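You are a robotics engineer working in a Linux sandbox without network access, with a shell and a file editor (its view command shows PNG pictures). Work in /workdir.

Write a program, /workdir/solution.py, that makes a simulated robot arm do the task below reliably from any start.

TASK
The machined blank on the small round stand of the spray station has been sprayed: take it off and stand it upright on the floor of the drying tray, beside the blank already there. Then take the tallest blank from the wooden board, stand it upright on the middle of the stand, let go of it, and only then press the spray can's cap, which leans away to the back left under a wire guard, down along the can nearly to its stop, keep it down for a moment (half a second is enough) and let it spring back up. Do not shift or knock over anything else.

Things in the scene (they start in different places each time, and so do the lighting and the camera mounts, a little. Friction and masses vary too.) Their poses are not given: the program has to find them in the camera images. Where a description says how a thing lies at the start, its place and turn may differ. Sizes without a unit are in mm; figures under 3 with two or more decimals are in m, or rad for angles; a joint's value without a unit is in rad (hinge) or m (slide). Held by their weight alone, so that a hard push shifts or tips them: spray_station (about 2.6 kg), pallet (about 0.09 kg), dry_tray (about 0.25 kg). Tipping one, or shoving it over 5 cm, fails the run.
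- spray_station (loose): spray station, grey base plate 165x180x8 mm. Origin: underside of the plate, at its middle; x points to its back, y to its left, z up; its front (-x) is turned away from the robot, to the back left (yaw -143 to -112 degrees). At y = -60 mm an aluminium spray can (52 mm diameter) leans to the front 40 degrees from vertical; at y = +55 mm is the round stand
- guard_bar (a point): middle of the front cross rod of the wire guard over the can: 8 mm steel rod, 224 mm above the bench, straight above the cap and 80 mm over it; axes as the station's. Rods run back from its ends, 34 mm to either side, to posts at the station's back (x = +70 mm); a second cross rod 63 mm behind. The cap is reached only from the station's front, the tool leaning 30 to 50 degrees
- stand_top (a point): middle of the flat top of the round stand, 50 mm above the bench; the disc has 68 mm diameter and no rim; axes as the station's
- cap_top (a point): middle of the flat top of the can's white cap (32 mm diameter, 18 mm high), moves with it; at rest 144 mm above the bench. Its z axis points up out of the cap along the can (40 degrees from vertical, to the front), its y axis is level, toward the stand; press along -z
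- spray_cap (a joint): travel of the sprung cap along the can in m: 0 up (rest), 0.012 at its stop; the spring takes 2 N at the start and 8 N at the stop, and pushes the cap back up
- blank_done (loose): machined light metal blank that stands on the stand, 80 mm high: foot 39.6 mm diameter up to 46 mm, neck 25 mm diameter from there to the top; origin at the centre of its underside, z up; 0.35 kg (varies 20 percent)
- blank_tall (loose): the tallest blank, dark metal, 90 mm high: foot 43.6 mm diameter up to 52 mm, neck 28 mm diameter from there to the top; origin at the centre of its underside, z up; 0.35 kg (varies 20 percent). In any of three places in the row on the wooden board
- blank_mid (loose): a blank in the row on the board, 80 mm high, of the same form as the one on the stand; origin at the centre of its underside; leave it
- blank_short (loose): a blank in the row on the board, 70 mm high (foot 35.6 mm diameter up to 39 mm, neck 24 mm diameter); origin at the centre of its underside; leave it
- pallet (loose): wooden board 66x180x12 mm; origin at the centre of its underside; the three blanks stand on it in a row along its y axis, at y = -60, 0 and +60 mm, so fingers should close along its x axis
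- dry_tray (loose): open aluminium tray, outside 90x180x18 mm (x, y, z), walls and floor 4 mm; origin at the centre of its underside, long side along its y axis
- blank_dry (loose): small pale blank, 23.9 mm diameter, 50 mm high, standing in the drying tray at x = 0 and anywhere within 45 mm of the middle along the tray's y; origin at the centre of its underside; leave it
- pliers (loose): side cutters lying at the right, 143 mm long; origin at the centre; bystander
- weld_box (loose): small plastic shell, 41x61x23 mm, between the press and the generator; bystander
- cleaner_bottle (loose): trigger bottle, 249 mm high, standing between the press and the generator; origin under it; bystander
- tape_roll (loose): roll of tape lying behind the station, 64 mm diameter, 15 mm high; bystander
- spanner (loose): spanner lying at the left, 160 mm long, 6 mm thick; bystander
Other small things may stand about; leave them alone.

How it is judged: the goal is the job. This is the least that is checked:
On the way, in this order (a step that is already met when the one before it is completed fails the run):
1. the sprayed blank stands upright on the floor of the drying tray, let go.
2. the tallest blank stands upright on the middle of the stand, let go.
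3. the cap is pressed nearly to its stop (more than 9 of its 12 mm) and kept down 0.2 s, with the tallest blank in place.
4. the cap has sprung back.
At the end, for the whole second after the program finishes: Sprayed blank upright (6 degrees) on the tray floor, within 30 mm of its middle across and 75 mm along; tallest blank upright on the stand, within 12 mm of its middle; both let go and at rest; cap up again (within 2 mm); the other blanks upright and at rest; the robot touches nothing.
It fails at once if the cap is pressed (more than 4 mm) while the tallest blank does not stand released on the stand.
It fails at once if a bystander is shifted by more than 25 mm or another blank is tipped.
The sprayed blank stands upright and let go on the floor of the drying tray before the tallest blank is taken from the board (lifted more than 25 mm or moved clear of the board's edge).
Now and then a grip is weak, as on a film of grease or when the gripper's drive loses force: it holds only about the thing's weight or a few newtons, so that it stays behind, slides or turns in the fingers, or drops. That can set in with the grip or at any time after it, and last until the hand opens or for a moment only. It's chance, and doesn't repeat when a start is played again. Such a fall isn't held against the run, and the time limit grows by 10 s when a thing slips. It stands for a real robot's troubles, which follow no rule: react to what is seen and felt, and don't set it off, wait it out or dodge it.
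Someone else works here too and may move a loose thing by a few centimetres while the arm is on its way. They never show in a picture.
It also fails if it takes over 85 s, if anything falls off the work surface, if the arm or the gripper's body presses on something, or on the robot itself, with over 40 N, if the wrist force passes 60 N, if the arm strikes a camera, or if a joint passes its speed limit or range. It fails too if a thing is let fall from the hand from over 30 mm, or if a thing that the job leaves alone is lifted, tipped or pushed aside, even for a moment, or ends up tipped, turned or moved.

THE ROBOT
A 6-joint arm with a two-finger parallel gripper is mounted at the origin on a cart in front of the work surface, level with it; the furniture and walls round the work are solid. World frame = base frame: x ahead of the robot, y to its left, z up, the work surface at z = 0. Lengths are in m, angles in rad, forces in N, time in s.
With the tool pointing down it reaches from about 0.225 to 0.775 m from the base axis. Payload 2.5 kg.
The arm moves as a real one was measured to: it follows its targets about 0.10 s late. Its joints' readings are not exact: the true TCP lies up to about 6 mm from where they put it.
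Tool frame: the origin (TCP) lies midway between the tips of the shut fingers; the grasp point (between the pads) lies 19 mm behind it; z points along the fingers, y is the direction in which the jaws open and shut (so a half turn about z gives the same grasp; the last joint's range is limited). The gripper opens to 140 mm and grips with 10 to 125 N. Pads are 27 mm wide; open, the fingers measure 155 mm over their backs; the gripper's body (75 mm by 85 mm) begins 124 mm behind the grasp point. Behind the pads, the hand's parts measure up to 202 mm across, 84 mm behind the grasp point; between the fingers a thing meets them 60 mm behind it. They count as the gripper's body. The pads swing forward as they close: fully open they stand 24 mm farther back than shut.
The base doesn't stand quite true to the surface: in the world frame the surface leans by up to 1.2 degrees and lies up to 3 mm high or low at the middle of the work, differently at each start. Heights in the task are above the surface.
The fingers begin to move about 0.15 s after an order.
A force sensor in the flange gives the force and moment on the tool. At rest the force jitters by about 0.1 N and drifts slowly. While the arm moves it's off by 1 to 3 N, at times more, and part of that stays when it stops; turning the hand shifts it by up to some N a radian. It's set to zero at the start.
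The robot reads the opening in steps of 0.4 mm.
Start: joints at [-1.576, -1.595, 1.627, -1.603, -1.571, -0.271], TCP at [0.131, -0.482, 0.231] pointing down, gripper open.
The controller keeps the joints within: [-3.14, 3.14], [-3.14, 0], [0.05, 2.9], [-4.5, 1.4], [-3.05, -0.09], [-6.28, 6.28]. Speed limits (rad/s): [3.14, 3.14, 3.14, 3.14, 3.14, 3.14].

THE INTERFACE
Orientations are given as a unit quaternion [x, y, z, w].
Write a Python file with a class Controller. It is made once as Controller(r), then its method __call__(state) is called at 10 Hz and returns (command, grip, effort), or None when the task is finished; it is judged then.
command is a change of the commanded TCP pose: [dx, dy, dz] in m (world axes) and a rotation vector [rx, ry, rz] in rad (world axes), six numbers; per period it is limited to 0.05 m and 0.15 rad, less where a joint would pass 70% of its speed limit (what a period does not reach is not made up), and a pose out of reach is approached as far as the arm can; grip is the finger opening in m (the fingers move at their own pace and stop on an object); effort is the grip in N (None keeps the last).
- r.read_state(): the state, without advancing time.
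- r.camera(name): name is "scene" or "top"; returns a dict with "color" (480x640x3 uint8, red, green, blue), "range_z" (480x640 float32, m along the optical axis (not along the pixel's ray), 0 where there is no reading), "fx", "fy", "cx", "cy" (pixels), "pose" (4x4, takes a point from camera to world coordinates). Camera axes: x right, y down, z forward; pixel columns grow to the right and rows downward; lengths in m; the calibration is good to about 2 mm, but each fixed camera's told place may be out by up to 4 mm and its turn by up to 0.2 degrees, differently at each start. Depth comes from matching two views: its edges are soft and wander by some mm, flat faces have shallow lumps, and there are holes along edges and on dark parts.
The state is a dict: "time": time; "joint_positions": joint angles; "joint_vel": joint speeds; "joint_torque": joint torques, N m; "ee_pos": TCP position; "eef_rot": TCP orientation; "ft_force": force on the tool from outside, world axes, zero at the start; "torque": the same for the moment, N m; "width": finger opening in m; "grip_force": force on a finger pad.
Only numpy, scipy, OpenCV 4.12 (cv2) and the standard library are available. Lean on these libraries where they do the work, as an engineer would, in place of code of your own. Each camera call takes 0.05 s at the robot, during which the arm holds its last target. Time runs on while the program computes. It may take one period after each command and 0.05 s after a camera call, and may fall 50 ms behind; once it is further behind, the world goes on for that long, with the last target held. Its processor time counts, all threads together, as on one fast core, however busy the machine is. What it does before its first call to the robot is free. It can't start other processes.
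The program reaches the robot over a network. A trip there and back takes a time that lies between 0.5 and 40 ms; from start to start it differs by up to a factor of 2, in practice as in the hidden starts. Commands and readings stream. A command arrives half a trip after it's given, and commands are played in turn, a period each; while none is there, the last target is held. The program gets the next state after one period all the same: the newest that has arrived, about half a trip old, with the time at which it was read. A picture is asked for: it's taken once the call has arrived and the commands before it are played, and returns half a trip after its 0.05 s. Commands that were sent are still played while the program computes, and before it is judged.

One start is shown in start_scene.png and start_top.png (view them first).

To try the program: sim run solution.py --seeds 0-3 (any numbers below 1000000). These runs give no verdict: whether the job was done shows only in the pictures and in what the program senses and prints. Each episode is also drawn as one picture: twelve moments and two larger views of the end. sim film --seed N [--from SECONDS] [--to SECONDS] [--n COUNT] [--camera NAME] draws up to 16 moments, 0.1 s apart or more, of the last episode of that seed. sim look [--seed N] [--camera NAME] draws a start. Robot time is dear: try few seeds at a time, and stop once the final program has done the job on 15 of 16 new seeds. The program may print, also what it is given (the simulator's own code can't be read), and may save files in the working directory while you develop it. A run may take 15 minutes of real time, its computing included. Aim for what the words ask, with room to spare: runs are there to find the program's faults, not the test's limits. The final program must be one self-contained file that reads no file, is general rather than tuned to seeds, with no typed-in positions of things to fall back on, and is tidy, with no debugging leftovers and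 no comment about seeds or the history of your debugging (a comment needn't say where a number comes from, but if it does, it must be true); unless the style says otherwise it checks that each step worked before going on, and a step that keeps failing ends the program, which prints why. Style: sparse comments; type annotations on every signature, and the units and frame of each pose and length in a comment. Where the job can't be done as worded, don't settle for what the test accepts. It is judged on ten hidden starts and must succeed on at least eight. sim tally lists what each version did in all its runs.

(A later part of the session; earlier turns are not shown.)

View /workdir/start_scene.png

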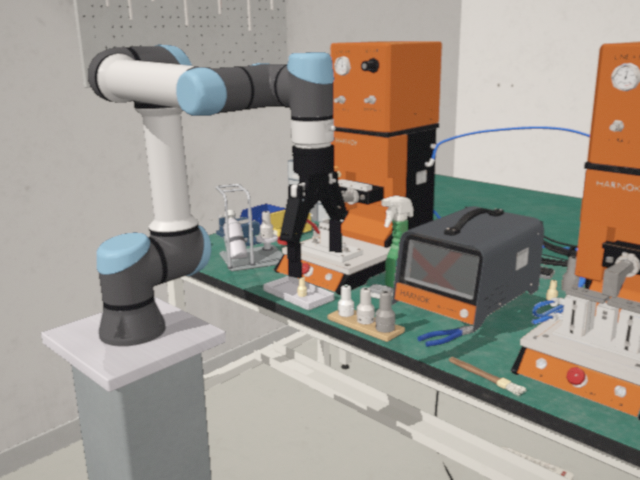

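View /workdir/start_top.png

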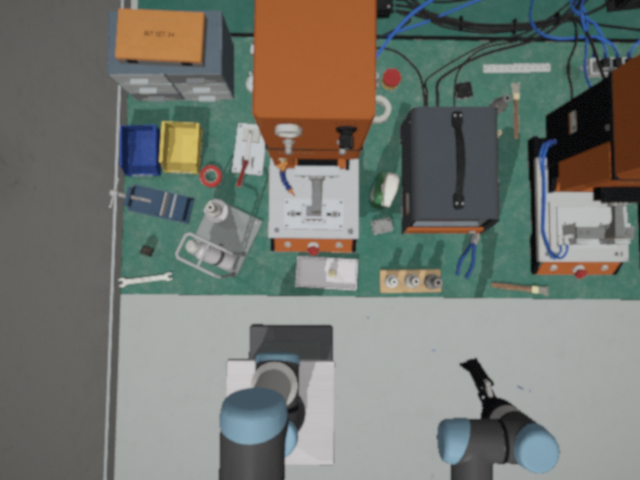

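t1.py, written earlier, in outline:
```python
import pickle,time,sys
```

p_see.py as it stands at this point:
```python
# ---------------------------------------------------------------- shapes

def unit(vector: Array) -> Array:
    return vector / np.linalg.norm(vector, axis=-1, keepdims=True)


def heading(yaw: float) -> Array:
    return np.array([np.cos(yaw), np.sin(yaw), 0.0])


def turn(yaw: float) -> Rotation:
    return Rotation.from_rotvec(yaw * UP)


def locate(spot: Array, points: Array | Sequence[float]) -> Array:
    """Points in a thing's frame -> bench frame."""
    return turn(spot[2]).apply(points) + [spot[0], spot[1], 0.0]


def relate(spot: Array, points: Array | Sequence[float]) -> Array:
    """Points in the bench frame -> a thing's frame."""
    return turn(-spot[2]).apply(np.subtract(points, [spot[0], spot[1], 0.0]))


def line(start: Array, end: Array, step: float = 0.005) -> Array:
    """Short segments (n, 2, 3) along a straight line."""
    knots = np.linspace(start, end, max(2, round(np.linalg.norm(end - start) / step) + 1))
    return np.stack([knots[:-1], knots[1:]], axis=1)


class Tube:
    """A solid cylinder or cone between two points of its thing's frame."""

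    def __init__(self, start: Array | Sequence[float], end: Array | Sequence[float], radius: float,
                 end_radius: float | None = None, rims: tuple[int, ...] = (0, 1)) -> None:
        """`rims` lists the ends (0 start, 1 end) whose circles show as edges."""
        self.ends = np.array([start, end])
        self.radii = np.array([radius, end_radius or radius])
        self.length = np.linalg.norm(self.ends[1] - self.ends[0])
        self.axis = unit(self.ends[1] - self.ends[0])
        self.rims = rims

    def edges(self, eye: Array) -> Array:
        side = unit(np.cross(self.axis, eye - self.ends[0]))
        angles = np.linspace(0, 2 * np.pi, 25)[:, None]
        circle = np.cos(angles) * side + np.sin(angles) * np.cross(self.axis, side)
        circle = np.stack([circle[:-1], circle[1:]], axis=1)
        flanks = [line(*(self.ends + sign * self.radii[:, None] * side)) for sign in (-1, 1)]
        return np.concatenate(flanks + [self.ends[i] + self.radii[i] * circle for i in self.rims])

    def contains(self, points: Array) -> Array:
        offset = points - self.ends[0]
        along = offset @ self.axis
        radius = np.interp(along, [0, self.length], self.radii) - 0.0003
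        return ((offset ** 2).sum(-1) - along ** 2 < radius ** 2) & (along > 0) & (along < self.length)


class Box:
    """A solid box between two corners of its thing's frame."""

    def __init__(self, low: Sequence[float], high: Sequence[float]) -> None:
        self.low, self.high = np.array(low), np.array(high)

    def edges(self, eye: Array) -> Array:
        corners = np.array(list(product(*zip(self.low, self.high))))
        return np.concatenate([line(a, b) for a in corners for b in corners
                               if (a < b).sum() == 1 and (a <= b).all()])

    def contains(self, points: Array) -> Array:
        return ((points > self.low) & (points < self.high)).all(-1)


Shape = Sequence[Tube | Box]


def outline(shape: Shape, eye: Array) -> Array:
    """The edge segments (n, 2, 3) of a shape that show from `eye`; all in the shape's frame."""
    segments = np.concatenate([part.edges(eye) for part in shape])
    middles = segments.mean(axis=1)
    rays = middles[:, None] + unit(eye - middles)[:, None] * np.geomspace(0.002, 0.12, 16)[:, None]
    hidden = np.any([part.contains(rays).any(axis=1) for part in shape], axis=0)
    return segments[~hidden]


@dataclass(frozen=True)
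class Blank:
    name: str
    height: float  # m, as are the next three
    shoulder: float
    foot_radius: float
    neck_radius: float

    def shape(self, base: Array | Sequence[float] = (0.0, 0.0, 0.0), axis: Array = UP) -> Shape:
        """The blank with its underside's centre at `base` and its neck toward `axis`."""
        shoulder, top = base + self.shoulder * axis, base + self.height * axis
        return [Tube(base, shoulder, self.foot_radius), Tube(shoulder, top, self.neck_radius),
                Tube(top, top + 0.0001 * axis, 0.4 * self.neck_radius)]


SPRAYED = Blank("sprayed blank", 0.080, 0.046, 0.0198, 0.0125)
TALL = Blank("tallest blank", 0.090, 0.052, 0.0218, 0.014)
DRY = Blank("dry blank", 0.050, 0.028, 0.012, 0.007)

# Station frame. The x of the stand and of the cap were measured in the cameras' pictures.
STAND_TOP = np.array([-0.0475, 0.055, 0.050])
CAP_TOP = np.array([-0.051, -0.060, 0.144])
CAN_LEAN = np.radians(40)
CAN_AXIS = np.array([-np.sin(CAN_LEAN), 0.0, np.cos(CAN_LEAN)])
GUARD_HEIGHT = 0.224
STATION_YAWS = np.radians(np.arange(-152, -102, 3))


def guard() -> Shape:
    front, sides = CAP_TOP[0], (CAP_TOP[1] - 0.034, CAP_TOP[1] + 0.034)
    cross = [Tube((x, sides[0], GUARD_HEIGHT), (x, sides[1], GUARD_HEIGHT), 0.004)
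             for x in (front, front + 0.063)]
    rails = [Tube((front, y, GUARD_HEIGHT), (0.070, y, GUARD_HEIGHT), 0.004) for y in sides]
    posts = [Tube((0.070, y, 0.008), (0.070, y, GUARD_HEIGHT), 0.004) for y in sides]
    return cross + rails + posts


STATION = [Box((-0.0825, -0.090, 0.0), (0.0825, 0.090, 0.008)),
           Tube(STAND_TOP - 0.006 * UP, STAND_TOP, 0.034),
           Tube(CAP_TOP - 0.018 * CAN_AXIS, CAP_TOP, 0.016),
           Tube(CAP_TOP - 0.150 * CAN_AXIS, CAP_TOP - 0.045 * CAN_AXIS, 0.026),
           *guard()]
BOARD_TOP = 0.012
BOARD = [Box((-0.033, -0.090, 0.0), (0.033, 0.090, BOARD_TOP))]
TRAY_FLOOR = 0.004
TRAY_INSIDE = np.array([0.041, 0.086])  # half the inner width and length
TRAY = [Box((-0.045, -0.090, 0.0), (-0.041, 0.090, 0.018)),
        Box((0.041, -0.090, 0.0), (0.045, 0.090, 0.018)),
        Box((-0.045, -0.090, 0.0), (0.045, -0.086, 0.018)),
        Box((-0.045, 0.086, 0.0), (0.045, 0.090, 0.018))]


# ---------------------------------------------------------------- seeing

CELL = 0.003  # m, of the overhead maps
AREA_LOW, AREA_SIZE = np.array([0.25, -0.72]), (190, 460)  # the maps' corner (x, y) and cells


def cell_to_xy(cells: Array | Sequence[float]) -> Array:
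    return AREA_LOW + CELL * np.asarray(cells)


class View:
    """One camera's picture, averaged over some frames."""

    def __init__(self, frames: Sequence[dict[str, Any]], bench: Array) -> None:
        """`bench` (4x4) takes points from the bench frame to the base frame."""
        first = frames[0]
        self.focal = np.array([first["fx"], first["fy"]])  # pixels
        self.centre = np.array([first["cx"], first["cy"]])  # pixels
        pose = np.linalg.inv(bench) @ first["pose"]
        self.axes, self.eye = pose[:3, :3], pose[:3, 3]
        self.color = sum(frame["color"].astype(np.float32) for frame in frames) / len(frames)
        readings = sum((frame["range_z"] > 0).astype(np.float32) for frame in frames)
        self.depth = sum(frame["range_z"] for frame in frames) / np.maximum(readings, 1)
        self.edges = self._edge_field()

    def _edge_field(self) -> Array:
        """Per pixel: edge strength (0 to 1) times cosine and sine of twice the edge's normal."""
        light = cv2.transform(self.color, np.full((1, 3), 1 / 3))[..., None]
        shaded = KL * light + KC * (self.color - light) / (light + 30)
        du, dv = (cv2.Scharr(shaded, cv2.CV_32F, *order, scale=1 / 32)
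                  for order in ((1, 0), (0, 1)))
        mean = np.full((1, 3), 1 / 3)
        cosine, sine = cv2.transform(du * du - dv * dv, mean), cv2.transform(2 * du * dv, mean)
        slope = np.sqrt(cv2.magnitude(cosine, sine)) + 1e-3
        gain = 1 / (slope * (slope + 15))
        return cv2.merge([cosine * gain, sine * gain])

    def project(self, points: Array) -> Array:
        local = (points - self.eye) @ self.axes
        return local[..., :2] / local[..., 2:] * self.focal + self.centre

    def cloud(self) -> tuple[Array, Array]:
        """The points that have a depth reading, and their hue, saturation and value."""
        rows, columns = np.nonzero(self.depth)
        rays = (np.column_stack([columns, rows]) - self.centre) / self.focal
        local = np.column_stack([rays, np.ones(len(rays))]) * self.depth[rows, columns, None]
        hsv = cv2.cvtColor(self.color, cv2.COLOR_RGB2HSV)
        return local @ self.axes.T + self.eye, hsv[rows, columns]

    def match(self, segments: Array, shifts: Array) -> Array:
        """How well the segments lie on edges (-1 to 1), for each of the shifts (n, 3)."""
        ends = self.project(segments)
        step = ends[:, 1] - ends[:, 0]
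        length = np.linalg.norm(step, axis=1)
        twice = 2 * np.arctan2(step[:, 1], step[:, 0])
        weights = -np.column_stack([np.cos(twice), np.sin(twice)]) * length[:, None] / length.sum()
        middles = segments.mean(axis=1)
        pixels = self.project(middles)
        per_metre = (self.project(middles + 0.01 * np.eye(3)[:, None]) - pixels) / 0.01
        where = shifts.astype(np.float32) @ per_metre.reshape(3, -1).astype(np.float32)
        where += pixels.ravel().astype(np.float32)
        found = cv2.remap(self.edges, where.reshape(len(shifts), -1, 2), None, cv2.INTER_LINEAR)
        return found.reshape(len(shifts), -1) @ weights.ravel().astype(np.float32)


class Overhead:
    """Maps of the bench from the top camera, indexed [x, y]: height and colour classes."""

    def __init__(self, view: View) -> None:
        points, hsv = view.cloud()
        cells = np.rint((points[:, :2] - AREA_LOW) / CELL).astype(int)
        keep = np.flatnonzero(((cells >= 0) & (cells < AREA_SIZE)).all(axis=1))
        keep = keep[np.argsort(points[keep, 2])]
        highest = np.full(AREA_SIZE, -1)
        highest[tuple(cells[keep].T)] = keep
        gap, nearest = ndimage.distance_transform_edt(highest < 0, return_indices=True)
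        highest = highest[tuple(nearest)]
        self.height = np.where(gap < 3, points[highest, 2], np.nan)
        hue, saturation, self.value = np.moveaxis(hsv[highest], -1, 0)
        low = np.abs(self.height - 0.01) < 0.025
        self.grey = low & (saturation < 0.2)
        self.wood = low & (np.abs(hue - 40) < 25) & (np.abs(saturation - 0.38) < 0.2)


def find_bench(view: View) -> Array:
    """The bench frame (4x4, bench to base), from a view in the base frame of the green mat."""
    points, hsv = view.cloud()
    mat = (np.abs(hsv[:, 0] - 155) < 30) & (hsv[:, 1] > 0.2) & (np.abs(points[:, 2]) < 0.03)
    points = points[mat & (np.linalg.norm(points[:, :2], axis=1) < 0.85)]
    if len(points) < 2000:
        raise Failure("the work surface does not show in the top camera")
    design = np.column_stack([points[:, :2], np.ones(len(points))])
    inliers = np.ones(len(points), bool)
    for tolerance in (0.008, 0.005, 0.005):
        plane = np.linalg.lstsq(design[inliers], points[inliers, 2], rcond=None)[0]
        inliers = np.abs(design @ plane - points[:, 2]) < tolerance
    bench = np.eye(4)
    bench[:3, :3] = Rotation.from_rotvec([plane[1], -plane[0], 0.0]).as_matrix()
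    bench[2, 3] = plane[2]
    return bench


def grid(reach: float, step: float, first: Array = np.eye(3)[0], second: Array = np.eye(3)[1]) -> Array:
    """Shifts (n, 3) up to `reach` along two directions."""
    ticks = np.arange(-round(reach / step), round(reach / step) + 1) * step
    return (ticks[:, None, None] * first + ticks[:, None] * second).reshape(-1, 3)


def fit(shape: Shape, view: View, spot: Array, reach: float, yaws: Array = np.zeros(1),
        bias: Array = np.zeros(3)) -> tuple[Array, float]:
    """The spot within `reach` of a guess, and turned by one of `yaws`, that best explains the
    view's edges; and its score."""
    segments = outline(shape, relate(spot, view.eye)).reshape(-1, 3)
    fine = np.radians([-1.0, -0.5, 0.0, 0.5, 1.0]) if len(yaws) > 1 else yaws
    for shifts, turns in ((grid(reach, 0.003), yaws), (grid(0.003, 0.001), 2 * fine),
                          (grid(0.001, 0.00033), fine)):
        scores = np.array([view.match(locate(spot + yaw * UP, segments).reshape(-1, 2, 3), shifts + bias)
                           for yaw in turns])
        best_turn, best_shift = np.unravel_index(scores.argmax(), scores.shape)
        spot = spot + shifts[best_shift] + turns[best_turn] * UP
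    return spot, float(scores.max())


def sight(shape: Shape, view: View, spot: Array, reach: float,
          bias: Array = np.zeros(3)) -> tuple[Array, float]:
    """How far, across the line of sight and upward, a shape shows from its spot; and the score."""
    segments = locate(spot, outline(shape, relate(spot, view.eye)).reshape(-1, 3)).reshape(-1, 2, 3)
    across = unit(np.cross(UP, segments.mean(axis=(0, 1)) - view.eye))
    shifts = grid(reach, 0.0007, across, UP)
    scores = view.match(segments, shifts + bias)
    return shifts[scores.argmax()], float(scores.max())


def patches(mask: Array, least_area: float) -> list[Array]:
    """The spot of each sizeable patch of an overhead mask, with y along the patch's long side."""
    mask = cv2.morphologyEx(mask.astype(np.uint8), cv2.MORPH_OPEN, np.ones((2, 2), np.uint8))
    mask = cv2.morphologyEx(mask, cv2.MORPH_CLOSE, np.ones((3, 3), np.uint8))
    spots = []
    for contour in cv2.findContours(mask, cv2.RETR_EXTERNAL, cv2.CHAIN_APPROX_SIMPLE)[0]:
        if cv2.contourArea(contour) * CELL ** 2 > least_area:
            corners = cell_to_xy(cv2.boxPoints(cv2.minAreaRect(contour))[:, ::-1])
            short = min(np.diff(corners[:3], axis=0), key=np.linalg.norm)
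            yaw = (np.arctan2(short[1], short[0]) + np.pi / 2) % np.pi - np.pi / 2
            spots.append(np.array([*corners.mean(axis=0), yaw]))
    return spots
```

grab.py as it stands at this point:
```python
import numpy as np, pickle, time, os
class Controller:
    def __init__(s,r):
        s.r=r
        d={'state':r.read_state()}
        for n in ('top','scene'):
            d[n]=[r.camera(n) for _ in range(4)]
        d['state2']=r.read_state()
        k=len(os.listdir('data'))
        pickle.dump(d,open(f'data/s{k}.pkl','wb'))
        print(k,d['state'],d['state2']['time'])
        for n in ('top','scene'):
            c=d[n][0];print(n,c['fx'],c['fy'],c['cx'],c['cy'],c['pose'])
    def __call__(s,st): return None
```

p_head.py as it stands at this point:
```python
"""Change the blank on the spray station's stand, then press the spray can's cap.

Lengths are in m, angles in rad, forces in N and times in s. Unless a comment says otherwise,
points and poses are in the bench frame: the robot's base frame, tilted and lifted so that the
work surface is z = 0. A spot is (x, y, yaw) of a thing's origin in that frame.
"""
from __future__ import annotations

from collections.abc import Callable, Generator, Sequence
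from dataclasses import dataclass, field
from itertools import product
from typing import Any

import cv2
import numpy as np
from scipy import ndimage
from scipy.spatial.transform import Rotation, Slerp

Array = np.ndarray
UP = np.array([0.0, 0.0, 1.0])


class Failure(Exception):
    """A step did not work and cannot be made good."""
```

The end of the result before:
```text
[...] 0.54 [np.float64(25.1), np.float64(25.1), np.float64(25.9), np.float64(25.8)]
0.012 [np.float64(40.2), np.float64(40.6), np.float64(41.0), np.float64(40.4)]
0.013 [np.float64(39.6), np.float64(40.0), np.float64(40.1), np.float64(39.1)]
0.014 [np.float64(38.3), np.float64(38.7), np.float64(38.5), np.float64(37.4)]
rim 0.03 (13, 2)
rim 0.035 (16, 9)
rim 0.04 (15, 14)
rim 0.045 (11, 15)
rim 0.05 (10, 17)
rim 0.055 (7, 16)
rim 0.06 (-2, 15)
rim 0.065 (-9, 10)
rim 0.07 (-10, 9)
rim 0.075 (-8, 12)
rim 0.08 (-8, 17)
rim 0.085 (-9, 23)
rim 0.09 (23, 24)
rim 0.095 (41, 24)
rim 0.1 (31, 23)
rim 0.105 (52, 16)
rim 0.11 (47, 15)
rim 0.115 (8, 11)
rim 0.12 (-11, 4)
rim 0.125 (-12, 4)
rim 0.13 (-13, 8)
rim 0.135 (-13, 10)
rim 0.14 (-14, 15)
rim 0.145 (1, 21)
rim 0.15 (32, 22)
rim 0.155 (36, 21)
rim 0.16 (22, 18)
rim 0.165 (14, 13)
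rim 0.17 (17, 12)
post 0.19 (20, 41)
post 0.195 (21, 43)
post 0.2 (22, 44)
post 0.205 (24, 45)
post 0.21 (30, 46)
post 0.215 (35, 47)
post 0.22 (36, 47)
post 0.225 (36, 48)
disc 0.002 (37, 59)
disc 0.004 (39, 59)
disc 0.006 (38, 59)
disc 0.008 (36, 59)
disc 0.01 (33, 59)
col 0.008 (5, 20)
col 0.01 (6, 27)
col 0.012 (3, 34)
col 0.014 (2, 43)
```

```bash
cd /workdir; python3 - <<'E'
s=open('p_see.py').read()
a=s.index('    def shape(self, base');b=s.index('SPRAYED =')
s=s[:a]+'''    def shape(self, base: Array | Sequence[float], axis: Array = UP) -> Shape:
        """Foot, cone, neck and bore, with the underside's centre at `base`."""
        base, waist, neck, top, bore = (base + share * self.height * axis
                                        for share in (0.0, 0.42, 0.58, 1.0, 1.001))
        return [Tube(base, waist, self.foot_radius),
                Tube(waist, neck, self.foot_radius, self.neck_radius, rims=()),
                Tube(neck, top, self.neck_radius - 0.001, rims=(1,)),
                Tube(top, bore, 0.35 * self.neck_radius, rims=(1,))]


'''+s[b:]
a=s.index('def guard()');b=s.index('BOARD_TOP =')
s=s[:a]+'''def guard() -> Shape:
    front, sides = CAP_TOP[0], (CAP_TOP[1] - 0.034, CAP_TOP[1] + 0.034)
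    rods = [((x, sides[0], GUARD_HEIGHT), (x, sides[1], GUARD_HEIGHT)) for x in (front, front + 0.063)]
    rods += [((0.070, y, GUARD_HEIGHT), end) for y in sides
             for end in ((front, y, GUARD_HEIGHT), (0.070, y, 0.008))]
    return [Tube(start, end, 0.004, rims=()) for start, end in rods]


def can() -> Shape:
    """Cap, body and the dark band round the body."""
    return [Tube(CAP_TOP - low * CAN_AXIS, CAP_TOP - high * CAN_AXIS, radius) for low, high, radius
            in ((0.018, 0.0, 0.016), (0.153, 0.042, 0.026), (0.106, 0.096, 0.0265))]


DISC = [Tube(STAND_TOP - 0.005 * UP, STAND_TOP, 0.034)]
STATION = [Box((-0.0825, -0.090, 0.0), (0.0825, 0.090, 0.008)), *DISC, *can(), *guard()]
'''+s[b:]
a=s.index('class View:');b=s.index('    def match(')
s=s[:a]+'''class View:
    """One camera's picture, averaged over some frames."""

    def __init__(self, frames: Sequence[dict[str, Any]], bench: Array) -> None:
        """`bench` (4x4) takes points from the bench frame to the base frame."""
        first = frames[0]
        self.focal = np.array([first["fx"], first["fy"]])  # pixels
        self.centre = np.array([first["cx"], first["cy"]])  # pixels
        pose = np.linalg.inv(bench) @ first["pose"]
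        self.axes, self.eye = pose[:3, :3], pose[:3, 3]
        self.color = sum(frame["color"].astype(np.float32) for frame in frames) / len(frames)
        readings = sum((frame["range_z"] > 0).astype(np.float32) for frame in frames)
        depth = sum(frame["range_z"] for frame in frames) / np.maximum(readings, 1)
        self.valid = readings > 0
        rows, columns = np.indices(depth.shape)
        rays = np.dstack([(columns - self.centre[0]) / self.focal[0],
                          (rows - self.centre[1]) / self.focal[1], np.ones(depth.shape)])
        self.points = (rays * depth[..., None]) @ self.axes.T + self.eye
        self.edges = self._edge_field()

    def _edge_field(self) -> Array:
        """Per pixel: edge strength (0 to 1) times cosine and sine of twice the edge's normal.

        Colour counts for more than brightness, so that shadows count for less.
        """
        mean = np.full((1, 3), 1 / 3)
        light = cv2.transform(self.color, mean)[..., None]
        shaded = KL * light + KC * (self.color - light) / (light + 30)
        du, dv = (cv2.Scharr(shaded, cv2.CV_32F, *order, scale=1 / 32) for order in ((1, 0), (0, 1)))
        cosine, sine = cv2.transform(du * du - dv * dv, mean), cv2.transform(2 * du * dv, mean)
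        slope = np.sqrt(cv2.magnitude(cosine, sine)) + 1e-3
        gain = 1 / (slope * (slope + 15))
        arm = (self.valid & (self.points[..., 2] > ARM_LEVEL)).astype(np.uint8)
        gain[cv2.dilate(arm, np.ones((9, 9), np.uint8)) > 0] = 0
        return cv2.merge([cosine * gain, sine * gain])

    def project(self, points: Array) -> Array:
        local = (points - self.eye) @ self.axes
        return local[..., :2] / local[..., 2:] * self.focal + self.centre

    def cloud(self) -> tuple[Array, Array]:
        """The points that have a depth reading, and their hue, saturation and value."""
        return self.points[self.valid], cv2.cvtColor(self.color, cv2.COLOR_RGB2HSV)[self.valid]

'''+s[b:]
s=s.replace("CELL = 0.003","ARM_LEVEL = 0.28  # m; what shows above this is not part of the work\nCELL = 0.003")
a=s.index('def fit(');b=s.index('def sight(')
s=s[:a]+'''def fit(shape: Shape, views: dict[View, Array], spot: Array, reach: float,
        yaws: Array = np.zeros(1)) -> tuple[Array, float]:
    """The spot within `reach` of a guess, turned by one of `yaws`, that best explains the edges
    in the views; and its score. Each view comes with the shift by which it shows things off."""
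    outlines = {view: outline(shape, relate(spot, view.eye)).reshape(-1, 3) for view in views}
    fine = np.radians([-1.0, -0.5, 0.0, 0.5, 1.0]) if len(yaws) > 1 else yaws
    for shifts, turns in ((grid(reach, 0.003), yaws), (grid(0.003, 0.001), 2 * fine),
                          (grid(0.001, 0.00033), fine)):
        scores = np.array([sum(view.match(locate(spot + yaw * UP, outlines[view]).reshape(-1, 2, 3),
                                          shifts + bias) for view, bias in views.items())
                           for yaw in turns])
        best_turn, best_shift = np.unravel_index(scores.argmax(), scores.shape)
        spot = spot + shifts[best_shift] + turns[best_turn] * UP
    return spot, float(scores.max())


'''+s[b:]
open('p_see.py','w').write(s)
E
cat > t6.py <<'E'
from t1 import *
import t1
np.set_printoptions(suppress=True,linewidth=200,precision=1,floatmode='fixed')
R=pickle.load(open('fits.pkl','rb'));Z=np.zeros(3)
for t1.KL,t1.KC in((1,170),(1,300),(.7,300),(.6,450)):
  E=[];S=[];BI=[]
  for k in range(16):
    d=pickle.load(open(f'data/s{k}.pkl','rb'));B,st,tr,bo=R[k]
    top=View(d['top'][:3],B);sc=View(d['scene'][:2],B);o=Overhead(top);T={top:Z}
    H=ndimage.gaussian_filter(np.nan_to_num(o.height),1.5)
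    def pk(p,r):
        i,j=np.rint((p[:2]-AREA_LOW)/CELL).astype(int);w=H[i-r:i+r+1,j-r:j+r+1];a=np.array(np.unravel_index(w.argmax(),w.shape));return w.max(),cell_to_xy(a+[i-r,j-r])
    y=np.radians([-2,0,2]);st,q1=fit(STATION,T,st,.006,y);bo,q2=fit(BOARD,T,bo,.006,y);tr,q3=fit(TRAY,T,tr,.006,y)
    p=max((locate(bo,[0,y,0]) for y in(-.06,0,.06)),key=lambda p:pk(p,4)[0]);h,c=pk(p,4)
    s,q=fit(TALL.shape([0,0,.012]),T,p,.012);dd,_=fit(DISC,T,st,.003);p2=locate(dd,STAND_TOP)*[1,1,0];h2,c2=pk(p2,4);s2,qq=fit(SPRAYED.shape([0,0,.05]),T,p2,.012)
    b=[sight(sh,sc,sp,.018) for sh,sp in((STATION,st),(TRAY,tr),(BOARD,bo))]
    E.append(np.r_[(s-p)[:2],c-s[:2],(s2-p2)[:2],c2-s2[:2],relate(st,dd*[1,1,0])[:2],h,h2]*1e3);S.append([q1,q2,q3,q,qq]+[x[1] for x in b]);BI.append([(b[0][0]-b[1][0])[2]*1e3,(b[2][0]-b[1][0])[2]*1e3])
  print(t1.KL,t1.KC,'\n',np.mean(E,0),'\n',np.std(E,0),'\n',np.abs(E-np.mean(E,0)).max(0),'\n',np.min(S,0)*100,np.mean(BI,0),np.std(BI,0))
E
python3 t6.py
```

```text
1 170 
 [ -0.0   0.3  -0.2   2.6  -0.4  -0.3  -2.9  -0.7  -0.4   1.0  96.5 124.0] 
 [0.9 0.5 2.0 2.9 2.2 2.4 2.0 2.2 0.3 0.6 2.0 1.9] 
 [2.3 1.3 4.4 5.3 4.1 4.7 4.4 5.0 0.5 1.7 4.1 5.1] 
 [35.6 53.7 41.6 33.5 25.3 20.7 29.4 30.6] [ 0.9 -0.5] [3.6 1.9]
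1 300 
 [ -0.1   0.2  -0.2   2.5  -0.8  -0.8  -2.5  -0.3  -0.4   1.1  96.5 124.0] 
 [0.9 0.4 1.9 2.8 2.7 3.5 2.4 2.6 0.3 0.6 2.0 1.9] 
 [ 1.9  1.1  4.4  5.4  6.2 10.9  4.8  5.5  0.5  1.7  4.1  5.1] 
 [37.9 57.8 41.9 37.7 25.7 21.9 31.6 33.0] [ 0.4 -0.5] [3.2 1.5]
0.7 300 
 [ -0.1   0.0  -0.1   2.6  -0.5  -0.3  -2.9  -0.8  -0.5   1.1  96.5 124.0] 
 [0.8 0.5 2.0 2.9 2.2 2.5 2.0 2.2 0.3 0.6 2.0 1.9] 
 [1.5 1.0 4.3 5.5 4.2 4.8 4.4 5.0 0.8 1.8 4.1 5.1] 
 [34.0 54.1 35.7 34.4 22.3 19.2 28.4 31.1] [ 0.3 -0.6] [2.9 1.4]
0.6 450 
 [ -0.1  -0.0  -0.1   2.6  -0.7  -0.1  -2.8  -0.8  -0.9   1.0  96.5 124.0] 
 [0.8 0.4 2.0 2.9 2.2 2.5 2.1 2.2 0.5 0.7 2.0 1.9] 
 [1.5 0.7 4.3 5.5 4.0 4.5 4.4 5.0 0.9 1.5 4.1 5.1] 
 [36.2 59.3 37.8 36.3 21.7 19.7 29.0 33.4] [ 0.1 -0.2] [1.9 1.1]
```

```bash
cd /workdir; sed -i 's/shaded = KL \* light + KC \*/shaded = 0.6 * light + 450 */' p_see.py
python3 - <<'E'
s=open('p_see.py').read()
s=s.replace('''        hue, saturation, self.value = np.moveaxis(hsv[highest], -1, 0)
''','''        self.xy = cell_to_xy(np.moveaxis(np.indices(AREA_SIZE), 0, -1))
        hue, saturation, _ = np.moveaxis(hsv[highest], -1, 0)
''')
s=s.replace('''(np.abs(saturation - 0.38) < 0.2)
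''','''(np.abs(saturation - 0.38) < 0.2)

    def peak(self, spot: Array, half_size: Array | Sequence[float]) -> Array:
        """The highest point in a rectangle about a spot."""
        smooth = ndimage.gaussian_filter(np.nan_to_num(self.height), 1.3)
        points = np.dstack([self.xy, smooth]).reshape(-1, 3)
        points = points[(np.abs(relate(spot, points)[:, :2]) < half_size).all(axis=1)]
        return points[points[:, 2].argmax()]
''')
open('p_see.py','w').write(s)
s=open('p_head.py').read()
s=s.replace("from scipy.spatial.transform import Rotation, Slerp","from scipy.spatial import cKDTree\nfrom scipy.spatial.transform import Rotation")
s=s.replace("Callable, Generator","Generator")
s=s.replace('''UP = np.array([0.0, 0.0, 1.0])
''','''Order = tuple[Array, float, float]  # command, grip, effort
Steps = Generator[Order, None, Any]  # a stretch of motion, one order per period
UP = np.array([0.0, 0.0, 1.0])
LEVEL = np.array([1.0, 1.0, 0.0])
''')
s+='''class Mishap(Exception):
    """A step did not work, but can be tried again after a new look."""


'''
open('p_head.py','w').write(s)
E
cat > p_ctl.py <<'E'


# ---------------------------------------------------------------- the scene

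TURNS = np.radians(np.arange(-18, 19, 3))  # how far a thing may have been turned since last seen
NUDGE = 0.06  # m; how far it may have been moved
HAND_RADIUS = 0.045  # m; three such discs along the closing direction cover the hand from above
CARRY_BOTTOM = 0.130  # m; height of a carried blank's underside, above the blanks on the board


@dataclass
class Fixture:
    """The station, the tray or the board."""

    name: str
    shape: Shape
    spot: Array
    # m; by how much the scene camera shows it off the place that the top camera gives.
    bias: Array = field(default_factory=lambda: np.zeros(3))
    # m; what to add to a seen point near it so that the fingers really arrive there.
    aim: Array = field(default_factory=lambda: np.zeros(3))


class Scene:
    """Where things are, according to the two cameras."""

    def __init__(self, robot: Any) -> None:
        self.robot = robot
        frames = [robot.camera("top") for _ in range(3)]
        self.bench = find_bench(View(frames, np.eye(4)))
        self.top, self.side = View(frames, self.bench), self.picture("scene", 2)
        self.overhead = Overhead(self.top)

        grey, wood = patches(self.overhead.grey, 0.005), patches(self.overhead.wood, 0.003)
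        near = np.radians([-4, -2, 0, 2, 4])
        self.tray = self._detect("tray", TRAY, grey, 0.012, near)
        self.board = self._detect("board", BOARD, wood, 0.012, near)
        plates = [spot * LEVEL + STATION_YAWS.mean() * UP for spot in grey
                  if np.linalg.norm((spot - self.tray.spot) * LEVEL) > 0.05]
        self.station = self._detect("station", STATION, plates, 0.06, STATION_YAWS - STATION_YAWS.mean())
        self.dry_blank = relate(self.tray.spot, self.overhead.peak(self.tray.spot, (0.025, 0.075)))

        height, xy = self.overhead.height, self.overhead.xy
        fixed = np.linalg.norm(xy - self.station.spot[:2], axis=-1) > 0.14
        self.tall_things = xy[fixed & (height > CARRY_BOTTOM - 0.015)]
        self.inland = ndimage.distance_transform_edt(ndimage.binary_fill_holes(height > -0.03)) * CELL

    def picture(self, camera: str, frames: int = 1) -> View:
        return View([self.robot.camera(camera) for _ in range(frames)], self.bench)

    def _detect(self, name: str, shape: Shape, guesses: list[Array], reach: float, yaws: Array) -> Fixture:
        fits = [fit(shape, {self.top: np.zeros(3)}, guess, reach, yaws) for guess in guesses]
        spot, score = max(fits, key=lambda found: found[1], default=(None, 0.0))
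        if score < 0.2:
            raise Failure(f"the {name} does not show in the top camera")
        return Fixture(name, shape, spot, sight(shape, self.side, spot, 0.02)[0])

    def survey(self, fixture: Fixture) -> None:
        """Find a fixture again; the arm must be clear of the top camera's view of it."""
        self.top, self.side = self.picture("top", 3), self.picture("scene")
        self.overhead = Overhead(self.top)
        found = self._detect(fixture.name, fixture.shape, [fixture.spot], NUDGE, TURNS)
        fixture.spot, fixture.bias = found.spot, found.bias

    def has_moved(self, fixture: Fixture) -> bool:
        """Take new pictures and tell whether a fixture has left its spot; the arm may be over it."""
        self.top, self.side = self.picture("top"), self.picture("scene")
        views = {self.top: np.zeros(3), self.side: fixture.bias}
        spot, best = fit(fixture.shape, views, fixture.spot, NUDGE, TURNS)
        here = fit(fixture.shape, views, fixture.spot, 0.0, np.radians([-1, 0, 1]))[1]
        away = np.linalg.norm((spot - fixture.spot) * LEVEL) > 0.006 or abs(spot[2] - fixture.spot[2]) > 0.06
        return here < 0.12 or (away and best > 1.08 * here)

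    def stand(self) -> Array:
        """The middle of the stand's top."""
        return locate(self.station.spot, STAND_TOP)

    def tray_place(self) -> Array:
        """The middle of the larger free stretch of the tray's floor."""
        side = -np.copysign(1.0, self.dry_blank[1])
        along = (self.dry_blank[1] + side * (DRY_RADIUS + TRAY_INSIDE[1])) / 2
        return locate(self.tray.spot, (0.0, along, TRAY_FLOOR))

    def standing(self, blank: Blank, near: Array, half_size: Sequence[float], yaw: float = 0.0) -> Array | None:
        """The base of a blank upright at the height of `near`, in a rectangle about it (last survey)."""
        top = self.overhead.peak(near * LEVEL + yaw * UP, half_size)
        if abs(top[2] + PEAK_LOSS - near[2] - blank.height) > 0.008:
            return None
        spot, score = fit(blank.shape(near[2] * UP), {self.top: np.zeros(3)}, top * LEVEL, 0.006)
        return spot * LEVEL + near[2] * UP if score > 0.15 else None

    def clearance(self, positions: Array, yaws: Array) -> Array:
        """Sideways room round the hand, pointing down at travel height, to things as high as it."""
        rods = locate(self.station.spot, np.concatenate([line(*rod.ends)[:, 0] for rod in guard()]))
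        obstacles = cKDTree(np.concatenate([self.tall_things, rods[:, :2]]))
        closing = 0.04 * np.stack([np.cos(yaws), np.sin(yaws)], axis=-1)
        discs = np.stack([positions[..., :2] + side * closing for side in (-1, 0, 1)])
        return obstacles.query(discs, distance_upper_bound=0.15)[0].min(axis=0) - HAND_RADIUS

    def via(self, start: Array, goal: Array) -> Array:
        """The spot over the bench that makes the best corner for the hand between two spots."""
        corners = self.overhead.xy[::6, ::6][self.inland[::6, ::6] > 0.05]
        direct = np.linalg.norm((goal - start)[:2])
        lengths = sum(np.linalg.norm(corners - end[:2], axis=1) for end in (start, goal))
        corners = np.array([[*corner, yaw] for corner in corners[lengths < direct + 0.12]
                            for yaw in np.linspace(start[2], goal[2], 3)] + [(start + goal) / 2])
        legs = [np.linspace(corners, end, 12, axis=1) for end in (start, goal)]
        cost = 0.0
        for leg in legs:
            lack = np.maximum(0.05 - self.clearance(leg, leg[..., 2]), 0.0)
            span = np.abs(leg[:, -1] - leg[:, 0])
            length = np.linalg.norm(span[:, :2], axis=1)
            cost += np.maximum(length, 0.25 * span[:, 2]) + length * ((lack / 0.012) ** 2).mean(axis=1)
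        return corners[np.argmin(cost)]

    def vantage(self, point: Array, yaw: float) -> Array:
        """A place for the hand, in the row of tray and board, that leaves `point` in the top view."""
        row = (self.tray.spot[0] + self.board.spot[0]) / 2
        places = np.array([[row, point[1] + side, 0.0] for side in (-0.25, 0.25, -0.32, 0.32)])
        cramped = self.clearance(places, np.full(len(places), yaw)) < 0.03
        return places[np.argmin(np.linalg.norm(places, axis=1) + cramped + [0, 0, 0.2, 0.2])]


# ---------------------------------------------------------------- the arm

PERIOD = 0.1
TURN_RATE = 1.1  # rad/s
EFFORT = 40.0
OPENING = 0.060  # m; for taking and leaving a blank


def pointing(yaw: float, lean: float = 0.0) -> Rotation:
    """The tool pointing down, closing along `yaw`, then leaned about that direction."""
    down = Rotation.from_matrix([[0, 1, 0], [1, 0, 0], [0, 0, -1]])
    return turn(yaw) * Rotation.from_rotvec([lean, 0, 0]) * down


class Arm:
    """Motion and touch. A pose is (x, y, z, yaw, lean): the TCP and the arguments of `pointing`."""

    def __init__(self, state: dict[str, Any], bench: Array) -> None:
        self.to_base, self.origin = Rotation.from_matrix(bench[:3, :3]), bench[:3, 3]
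        self.sense(state)
        self.rotation = self.to_base.inv() * Rotation.from_quat(state["eef_rot"])
        closing = self.rotation.apply([0, 1, 0])
        self.pose = np.array([*self.position, np.arctan2(closing[1], closing[0]), 0.0])  # commanded
        self.grip = OPENING
        self.held_width: float | None = None

    def sense(self, state: dict[str, Any]) -> None:
        self.position = self.to_base.inv().apply(state["ee_pos"] - self.origin)
        self.force = self.to_base.inv().apply(state["ft_force"])
        self.width, self.pad_force = state["width"], state["grip_force"]

    def nearest_yaw(self, yaw: float) -> float:
        """The same closing direction, with the least turn from the present one."""
        return self.pose[3] + (yaw - self.pose[3] + np.pi / 2) % np.pi - np.pi / 2

    def at(self, position: Array) -> Array:
        """The pose at a position with the present orientation."""
        return np.array([*position, *self.pose[3:]])

    def step(self, pose: Array) -> Steps:
        rotation = pointing(*pose[3:])
        change = [pose[:3] - self.pose[:3], (rotation * self.rotation.inv()).as_rotvec()]
        self.pose, self.rotation = pose, rotation
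        yield self.to_base.apply(change).ravel(), self.grip, EFFORT
        if self.held_width is not None and self.width < self.held_width - 0.005:
            self.held_width = None
            raise Mishap("the blank slipped out of the fingers")

    def wait(self, periods: int) -> Steps:
        for _ in range(periods):
            yield from self.step(self.pose)

    def mean_force(self, periods: int = 3) -> Steps:
        forces = []
        for _ in range(periods):
            yield from self.step(self.pose)
            forces.append(self.force)
        return np.mean(forces, axis=0)

    def move(self, *poses: Array, speed: float = 0.3, force_limit: float = 25.0) -> Steps:
        """Run through the poses, rounding the corners, and come to rest; back off from a knock."""
        path = [self.pose] * 3
        for pose in poses:
            change = pose - path[-1]
            duration = max(np.linalg.norm(change[:3]) / speed, np.linalg.norm(change[3:]) / TURN_RATE)
            path += list(np.linspace(path[-1], pose, int(np.ceil(duration / PERIOD)) + 1)[1:])
        path = ndimage.uniform_filter1d(np.array(path + [path[-1]] * 3), 3, axis=0, mode="nearest")
        free = self.force
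        for index in range(2, len(path)):
            yield from self.step(path[index])
            if np.linalg.norm(self.force - free) > force_limit:
                for pose in path[max(index - 4, 0):index][::-1]:
                    yield from self.step(pose)
                raise Mishap("the hand knocked against something")
        if np.linalg.norm(self.position - self.pose[:3]) > 0.008:
            raise Failure("the arm does not reach its target")

    def rise(self, height: float, speed: float = 0.2) -> Steps:
        if abs(self.pose[2] - height) > 0.002:
            yield from self.move(self.at([*self.pose[:2], height]), speed=speed)

    def close(self, diameter: float) -> Steps:
        """Close on a neck; when one pad touches early, move the hand rather than the blank."""
        closing = heading(self.pose[3])
        self.grip = diameter + 0.026
        free = yield from self.mean_force(2)
        while self.grip > diameter - 0.004 and self.pad_force < 0.2:
            self.grip -= 0.002
            yield from self.wait(1)
        gap = (self.width + 0.001 - diameter) / 2
        if gap > 0.0015:
            self.grip = self.width - 0.002
            push = ((yield from self.mean_force(2)) - free) @ closing
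            if abs(push) > 0.3:
                yield from self.move(self.at(self.pose[:3] + np.sign(push) * gap * closing), speed=0.05)
        for self.grip in (diameter - 0.002, diameter - 0.006, 0.0, 0.0, 0.0, 0.0):
            yield from self.wait(1)
        if not diameter - 0.009 < self.width < diameter + 0.004:
            raise Mishap(f"the fingers closed to {self.width:.3f} m, not on the blank's neck")
        self.held_width = self.width

    def open(self) -> Steps:
        self.held_width = None
        self.grip = OPENING
        for _ in range(12):
            yield from self.wait(1)
            if self.width > OPENING - 0.004:
                return
        raise Failure("the fingers do not open")

    def creep(self, direction: Array, distance: float, free: Array, threshold: float) -> Steps:
        """Move slowly until a force resists; tell whether it did within the distance."""
        for _ in range(round(distance / 0.0008)):
            yield from self.step(self.at(self.pose[:3] + 0.0008 * direction))
            if (free - self.force) @ direction > threshold:
                return True
        return False


# ---------------------------------------------------------------- the job

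ATTEMPTS = 4
GRASP_ABOVE_SHOULDER = 0.007  # m; of the finger tips
TRAVEL_HEIGHT = CARRY_BOTTOM + TALL.shoulder + GRASP_ABOVE_SHOULDER  # m; of the TCP
PRESS_LEAN = np.radians(35)  # a little less than the can's lean, which keeps the wrist in reach
PRESS_TRAVEL = 0.011  # m; of the 0.012 to the stop


def pads(tips: float) -> Shape:
    """The open finger pads, with their tips at a height, in a frame whose x is their closing direction."""
    return [Box((x, -0.0135, tips), (x + 0.0075, 0.0135, tips + 0.05))
            for x in (OPENING / 2, -OPENING / 2 - 0.0075)]


class Controller:
    def __init__(self, r: Any) -> None:
        self.robot = r
        self.arm: Arm | None = None
        self.steps = self.job()

    def __call__(self, state: dict[str, Any]) -> Order | None:
        if self.arm is not None:
            self.arm.sense(state)
        try:
            return next(self.steps, None)
        except (Failure, Mishap) as reason:
            print(f"Stopped: {reason}.")
            return None

    def job(self) -> Steps:
        scene = self.scene = Scene(self.robot)
        self.arm = Arm(self.robot.read_state(), scene.bench)
        yield from self.transfer(SPRAYED, scene.station, scene.tray)
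        yield from self.transfer(TALL, scene.board, scene.station)
        yield from self.spray()
        print("Done: blanks changed, cap pressed and back up.")

    def travel(self, point: Array, yaw: float) -> Steps:
        """Go to travel height above a point, round whatever stands in the way."""
        arm = self.arm
        if arm.pose[2] < TRAVEL_HEIGHT:
            yield from arm.rise(TRAVEL_HEIGHT)
        start, goal = arm.pose[[0, 1, 3]], np.array([*point[:2], arm.nearest_yaw(yaw)])
        spots = [self.scene.via(start, goal), goal] if np.linalg.norm((goal - start)[:2]) > 0.06 else [goal]
        yield from arm.move(*(np.array([x, y, TRAVEL_HEIGHT, turned, 0.0]) for x, y, turned in spots))

    def look_at(self, fixture: Fixture) -> Steps:
        """Take the arm out of the top camera's view of a fixture and find it again."""
        yaw = self.arm.pose[3]
        yield from self.travel(self.scene.vantage(fixture.spot, yaw), yaw)
        self.scene.survey(fixture)

    def find_on(self, blank: Blank, fixture: Fixture) -> Array | None:
        """The base of a blank that stands on a fixture in the last survey."""
        scene = self.scene
        if fixture is scene.station:
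            return scene.standing(blank, scene.stand(), (0.025, 0.025))
        floor, size = (TRAY_FLOOR, (0.03, 0.075)) if fixture is scene.tray else (BOARD_TOP, (0.033, 0.09))
        return scene.standing(blank, fixture.spot * LEVEL + floor * UP, size, fixture.spot[2])

    def is_placed(self, base: Array, target: Fixture) -> bool:
        if target is self.scene.station:
            return np.linalg.norm(base - self.scene.stand()) < 0.006
        return bool((np.abs(relate(target.spot, base)[:2]) < (0.020, 0.066)).all())

    def transfer(self, blank: Blank, source: Fixture, target: Fixture) -> Steps:
        """Move a blank to its target, and see it stand there."""
        base = self.find_on(blank, source)
        for _ in range(ATTEMPTS + 1):
            try:
                if base is not None:
                    yield from self.pick(blank, base, source)
                    yield from self.place(blank, target)
            except Mishap as reason:
                if self.arm.held_width is not None:
                    raise
                print(f"Looking again: {reason}.")
                yield from self.arm.open()
            base, source = yield from self.search(blank, source, target)
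            if source is target and self.is_placed(base, target):
                return
        raise Failure(f"the {blank.name} does not get to its place on the {target.name}")

    def search(self, blank: Blank, *fixtures: Fixture) -> Steps:
        """Find a blank after letting go of it: its base, and the fixture it stands on or near."""
        for fixture in sorted(fixtures, key=lambda f: np.linalg.norm(f.spot[:2] - self.arm.pose[:2])):
            yield from self.look_at(fixture)
            base = self.find_on(blank, fixture)
            if base is not None:
                return base, fixture
        raise Failure(f"the {blank.name} is lost")

    def pick(self, blank: Blank, base: Array, source: Fixture) -> Steps:
        arm, scene = self.arm, self.scene
        yield from self.travel(base + source.aim, source.spot[2])
        yield from arm.rise(base[2] + blank.height + 0.025)
        if scene.has_moved(source):
            raise Mishap(f"the {source.name} has been moved")
        shape = blank.shape(base[2] * UP)
        blank_off, seen = sight(shape, scene.side, base * LEVEL, 0.008, source.bias)
        if seen < 0.13:
            raise Mishap(f"the {blank.name} is no longer where it was")
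        pads_off, seen = sight(pads(arm.pose[2] + 0.003), scene.side, arm.pose[[0, 1, 3]], 0.014, source.bias)
        error = (base + blank_off - arm.pose[:3] - pads_off) * LEVEL if seen > 0.15 else np.zeros(3)
        across = unit(np.cross(UP, base - scene.side.eye))
        over = arm.pose[:3] + (error @ across) * across
        grasp = over * LEVEL + (base[2] + blank.shoulder + GRASP_ABOVE_SHOULDER) * UP
        yield from arm.move(arm.at(over - 0.005 * UP), arm.at(grasp), speed=0.07, force_limit=8.0)
        yield from arm.close(2 * blank.neck_radius)
        source.aim = (arm.pose[:3] - base) * LEVEL

        before = self.hang(blank, source, scene.picture("scene"))
        yield from arm.rise(grasp[2] + 0.014, speed=0.05)
        if (before - self.hang(blank, source, scene.picture("scene")))[2] > 0.006:
            yield from self.set_down(0.025)
            raise Mishap(f"the {blank.name} slides in the fingers")

    def hang(self, blank: Blank, near: Fixture, view: View) -> Array:
        """From the TCP to the held blank's base, as far as the scene camera can tell."""
        tips = self.arm.position
        usual = -(blank.shoulder + GRASP_ABOVE_SHOULDER) * UP
        middle = usual - 0.008 * UP
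        off, seen = sight(blank.shape((tips + middle) * UP)[:2], view, tips * LEVEL, 0.022, near.bias)
        return middle + off if seen > 0.12 else usual

    def place(self, blank: Blank, target: Fixture) -> Steps:
        arm, scene = self.arm, self.scene
        for _ in range(ATTEMPTS):
            goal = scene.stand() if target is scene.station else scene.tray_place()
            yield from self.travel(goal + target.aim, target.spot[2])
            if not scene.has_moved(target):
                yield from arm.rise(goal[2] + blank.height + 0.015)
                if not scene.has_moved(target):
                    break
            print(f"Looking again: the {target.name} has been moved.")
            yield from self.look_at(target)
        else:
            raise Failure(f"the {target.name} is not where it was seen")
        hang = self.hang(blank, target, scene.side)
        shown = goal + sight(target.shape, scene.side, target.spot, 0.004, target.bias)[0]
        across = unit(np.cross(UP, goal - scene.side.eye))
        over = arm.pose[:3] + ((shown - arm.pose[:3] - hang) @ across) * across
        height = goal[2] + max(-hang[2], blank.shoulder + GRASP_ABOVE_SHOULDER) + 0.008
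        yield from arm.move(arm.at(over), arm.at([*over[:2], height]), speed=0.05, force_limit=8.0)
        yield from self.set_down(height - goal[2] - blank.shoulder + 0.008)

    def set_down(self, distance: float) -> Steps:
        """Lower the held blank until it rests, take the pressure off and let go."""
        arm = self.arm
        free = yield from arm.mean_force(2)
        if not (yield from arm.creep(-UP, distance, free, 2.5)):
            raise Failure("nothing is felt under the blank")
        yield from arm.step(arm.at([*arm.pose[:2], arm.position[2] + 0.0005]))
        yield from arm.wait(1)
        yield from arm.open()

    def spray(self) -> Steps:
        arm, scene, station = self.arm, self.scene, self.scene.station
        arm.grip = 0.0
        for _ in range(ATTEMPTS):
            yaw = arm.nearest_yaw(station.spot[2] + np.pi / 2)
            lean = -PRESS_LEAN * np.sign(np.cos(yaw - station.spot[2] - np.pi / 2))
            axis = turn(station.spot[2]).apply(CAN_AXIS)
            cap = locate(station.spot, CAP_TOP) + station.aim
            clear = GUARD_HEIGHT + 0.045
            front = cap * LEVEL - 0.065 * heading(station.spot[2]) + clear * UP
            above, ready = np.array([*front, yaw, 0.0]), np.array([*(cap + 0.035 * axis), yaw, lean])
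            yield from arm.move(arm.at([*arm.pose[:2], clear]), above)
            pressed = False
            if not scene.has_moved(station):
                yield from arm.move(ready, speed=0.15)
                if not scene.has_moved(station):
                    pressed = yield from self.press(cap, axis)
                yield from arm.move(ready, above, speed=0.15)
            if pressed:
                return
            print("Looking again: the cap is not where it was seen.")
            yield from arm.move(arm.at(scene.vantage(station.spot, yaw) + clear * UP))
            scene.survey(station)
            base = self.find_on(TALL, station)
            if base is None or np.linalg.norm(base - scene.stand()) > 0.010:
                raise Failure("the tallest blank no longer stands on the middle of the stand")
        raise Failure("the cap cannot be pressed")

    def press(self, cap: Array, axis: Array) -> Steps:
        """Feel for the cap, hold it nearly at its stop and follow it up; tell whether that worked."""
        arm = self.arm
        yield from arm.move(arm.at(cap + 0.015 * axis), speed=0.07)
        free = yield from arm.mean_force()
        if not (yield from arm.creep(-axis, 0.032, free, 1.5)):
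            return False
        rest = arm.position @ axis
        while (arm.force - free) @ axis < 10.0 and rest - arm.pose[:3] @ axis < 0.015:
            if rest - arm.pose[:3] @ axis > PRESS_TRAVEL and (arm.force - free) @ axis > 6.0:
                break
            yield from arm.step(arm.at(arm.pose[:3] - 0.0006 * axis))
        load = ((yield from arm.mean_force(6)) - free) @ axis
        travel = rest - arm.position @ axis

        felt = []
        while arm.pose[:3] @ axis < rest + 0.006:
            yield from arm.step(arm.at(arm.pose[:3] + 0.001 * axis))
            felt.append((rest - arm.position @ axis, arm.force @ axis))
        depths, forces = np.array(felt).T
        following = depths[forces - forces[-3:].mean() > 1.2]
        if travel < 0.0092 or load < 6.0:
            return False
        if following.min(initial=travel) > 0.002:
            raise Failure("the cap has not sprung back")
        print(f"Cap held {travel * 1000:.1f} mm down with {load:.1f} N.")
        return True
E
python3 - <<'E'
s=open('p_see.py').read()
s=s.replace('DRY = Blank("dry blank", 0.050, 0.028, 0.012, 0.007)\n','DRY_RADIUS = 0.012\n')
s=s.replace("CELL = 0.003","PEAK_LOSS = 0.005  # m; by how much the soft depth picture lowers the top of a blank\nCELL = 0.003")
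open('p_see.py','w').write(s)
E
cat > p_dev.py <<'E'

import pickle as _pk, os as _os, sys as _sys, traceback as _tb
_C=Controller; _T=[0.]; _LOG=[]; _PICS=[]; _OUT=[]
np.set_printoptions(suppress=True,precision=1,floatmode='fixed',linewidth=200)
_print=print
def print(*a):
    m=f'{_T[0]:5.1f} '+' '.join(map(str,a));_OUT.append(m)
    if not str(a[0]).startswith('#'): _print(m)
_fit,_sight=fit,sight
def fit(shape,views,spot,reach,*a):
    r=_fit(shape,views,spot,reach,*a);print('# fit',_sys._getframe(1).f_code.co_name,len(shape),reach,(r[0]-spot)*[1e3,1e3,57.3],round(r[1],2));return r
def sight(shape,view,spot,reach,*a):
    r=_sight(shape,view,spot,reach,*a);print('# sight',_sys._getframe(1).f_code.co_name,len(shape),r[0]*1e3,round(r[1],2));return r
class _R:
    def __init__(s,r): s.r=r
    def read_state(s): return s.r.read_state()
    def camera(s,n):
        c=s.r.camera(n);_PICS.append((_T[0],n,{**c,'range_z':c['range_z'].astype('f4')}));return c
class Controller(_C):
    def __init__(s,r): super().__init__(_R(r))
    def is_placed(s,base,t):
        print('placed',t.name,(relate(t.spot,base)-(STAND_TOP if t is s.scene.station else relate(t.spot,s.scene.tray_place())))*1e3,'aim',s.scene.station.aim*1e3);return super().is_placed(base,t)
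    def __call__(s,st):
        _T[0]=st['time']
        try: o=super().__call__(st)
        except Exception: _print(_tb.format_exc());o=None
        g=s.steps;n=[]
        while g is not None and g.gi_frame: n.append(g.gi_code.co_name);g=g.gi_yieldfrom
        if s.arm: _LOG.append((st['time'],'/'.join(n[1:-1]),s.arm.position,s.arm.pose,s.arm.force,s.arm.grip,st['width'],st['grip_force'],st['joint_positions']))
        if o is None:
            c=_PICS[0][2];k=int(abs(c['pose'][0,3])*1e6)%10000
            for n in('top','scene'): s.robot.camera(n)
            _pk.dump((_LOG,_PICS,_OUT,s.scene.bench),open(f'data/r{k}.pkl','wb'));_print('id',k,'min elbow',round(min(l[-1][2] for l in _LOG),2))
        return o
E
cat > mk.sh <<'E'
cat p_head.py p_see.py p_ctl.py > solution.py; cat solution.py p_dev.py $1 > dev.py
E
cat > out.py <<'E'
import pickle,sys,numpy as np
np.set_printoptions(suppress=True,precision=1,floatmode='fixed',linewidth=200)
L,P,O,B=pickle.load(open(f'data/r{sys.argv[1]}.pkl','rb'))
if len(sys.argv)==2: print('\n'.join(O))
else:
  for t,n,p,cp,f,g,w,gf,q in L:
    if float(sys.argv[2])<=t<=float(sys.argv[3]): print(f'{t:.1f}',n[-28:],p*1e3,'F',f,f'g{g*1e3:.0f} w{w*1e3:.1f} gf{gf:.1f}')
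E
sh mk.sh; sim run dev.py --seeds 0-3
```

```text
seed 0: stopped at 51.87 s: the program stopped with an error, or used up its computing time (51.87 s, 1.68 s of it while the program computed)
  peaks (forces smoothed over 0.04 s; joint_speed as a share of its limit): {'wrist_N': 11.82, 'joint_speed': 0.53}
  printed:
    Traceback (most recent call last):
      File "/workdir/dev.py", line 823, in __call__
        _pk.dump((_LOG,_PICS,_OUT,s.scene.bench),open(f'data/r{k}.pkl','wb'));_print('id',k,'min elbow',round(min(l[-1][2] for l in _LOG),2))
        ~~~~~~~~^^^^^^^^^^^^^^^^^^^^^^^^^^^^^^^^^^^^^^^^^^^^^^^^^^^^^^^^^^^^^
    OSError: [Errno 27] File too large
     19.3 placed tray [ 0.5 -2.4  0.0] aim [-4.8  4.1  0.0]
     37.9 placed station [1.9 4.3 0.0] aim [-4.8  4.1  0.0]
     50.2 Cap held 10.8 mm down with 7.2 N.
     51.7 Done: blanks changed, cap pressed and back up.
seed 1: stopped at 53.03 s: the program stopped with an error, or used up its computing time (53.03 s, 1.58 s of it while the program computed)
  peaks (forces smoothed over 0.04 s; joint_speed as a share of its limit): {'wrist_N': 9.14, 'joint_speed': 0.28}
  printed:
    Traceback (most recent call last):
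      File "/workdir/dev.py", line 823, in __call__
        _pk.dump((_LOG,_PICS,_OUT,s.scene.bench),open(f'data/r{k}.pkl','wb'));_print('id',k,'min elbow',round(min(l[-1][2] for l in _LOG),2))
        ~~~~~~~~^^^^^^^^^^^^^^^^^^^^^^^^^^^^^^^^^^^^^^^^^^^^^^^^^^^^^^^^^^^^^
    OSError: [Errno 27] File too large
     19.4 placed tray [ 2.6 -1.0  0.0] aim [ 0.1 -4.9  0.0]
     40.0 placed station [-0.3  0.1  0.0] aim [ 0.1 -4.9  0.0]
     51.5 Cap held 10.7 mm down with 7.2 N.
     52.9 Done: blanks changed, cap pressed and back up.
seed 2: stopped at 53.14 s: the program stopped with an error, or used up its computing time (53.14 s, 1.58 s of it while the program computed)
  peaks (forces smoothed over 0.04 s; joint_speed as a share of its limit): {'wrist_N': 9.02, 'joint_speed': 0.52}
  printed:
    Traceback (most recent call last):
      File "/workdir/dev.py", line 823, in __call__
        _pk.dump((_LOG,_PICS,_OUT,s.scene.bench),open(f'data/r{k}.pkl','wb'));_print('id',k,'min elbow',round(min(l[-1][2] for l in _LOG),2))
        ~~~~~~~~^^^^^^^^^^^^^^^^^^^^^^^^^^^^^^^^^^^^^^^^^^^^^^^^^^^^^^^^^^^^^
    OSError: [Errno 27] File too large
     19.6 placed tray [-1.1  4.7  0.0] aim [-5.6  0.7  0.0]
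     39.4 placed station [ 0.7 -0.1  0.0] aim [-5.6  0.7  0.0]
     51.4 Cap held 10.8 mm down with 7.3 N.
     52.9 Done: blanks changed, cap pressed and back up.
seed 3: stopped at 51.43 s: the program stopped with an error, or used up its computing time (51.43 s, 1.5 s of it while the program computed)
  peaks (forces smoothed over 0.04 s; joint_speed as a share of its limit): {'wrist_N': 8.46, 'joint_speed': 0.53}
  printed:
    Traceback (most recent call last):
      File "/workdir/dev.py", line 823, in __call__
        _pk.dump((_LOG,_PICS,_OUT,s.scene.bench),open(f'data/r{k}.pkl','wb'));_print('id',k,'min elbow',round(min(l[-1][2] for l in _LOG),2))
        ~~~~~~~~^^^^^^^^^^^^^^^^^^^^^^^^^^^^^^^^^^^^^^^^^^^^^^^^^^^^^^^^^^^^^
    OSError: [Errno 27] File too large
     18.7 placed tray [-0.2 -2.9  0.0] aim [-4.3  3.6  0.0]
     38.2 placed station [ 2.9  0.5 -0.0] aim [-4.3  3.6  0.0]
     49.9 Cap held 10.8 mm down with 7.1 N.
     51.2 Done: blanks changed, cap pressed and back up.
seed 0 drawn, picture: /workdir/pics/film_22_0.png
seed 1 drawn, picture: /workdir/pics/film_22_1.png
seed 2 drawn, picture: /workdir/pics/film_22_2.png
seed 3 drawn, picture: /workdir/pics/film_22_3.png
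4 run
```

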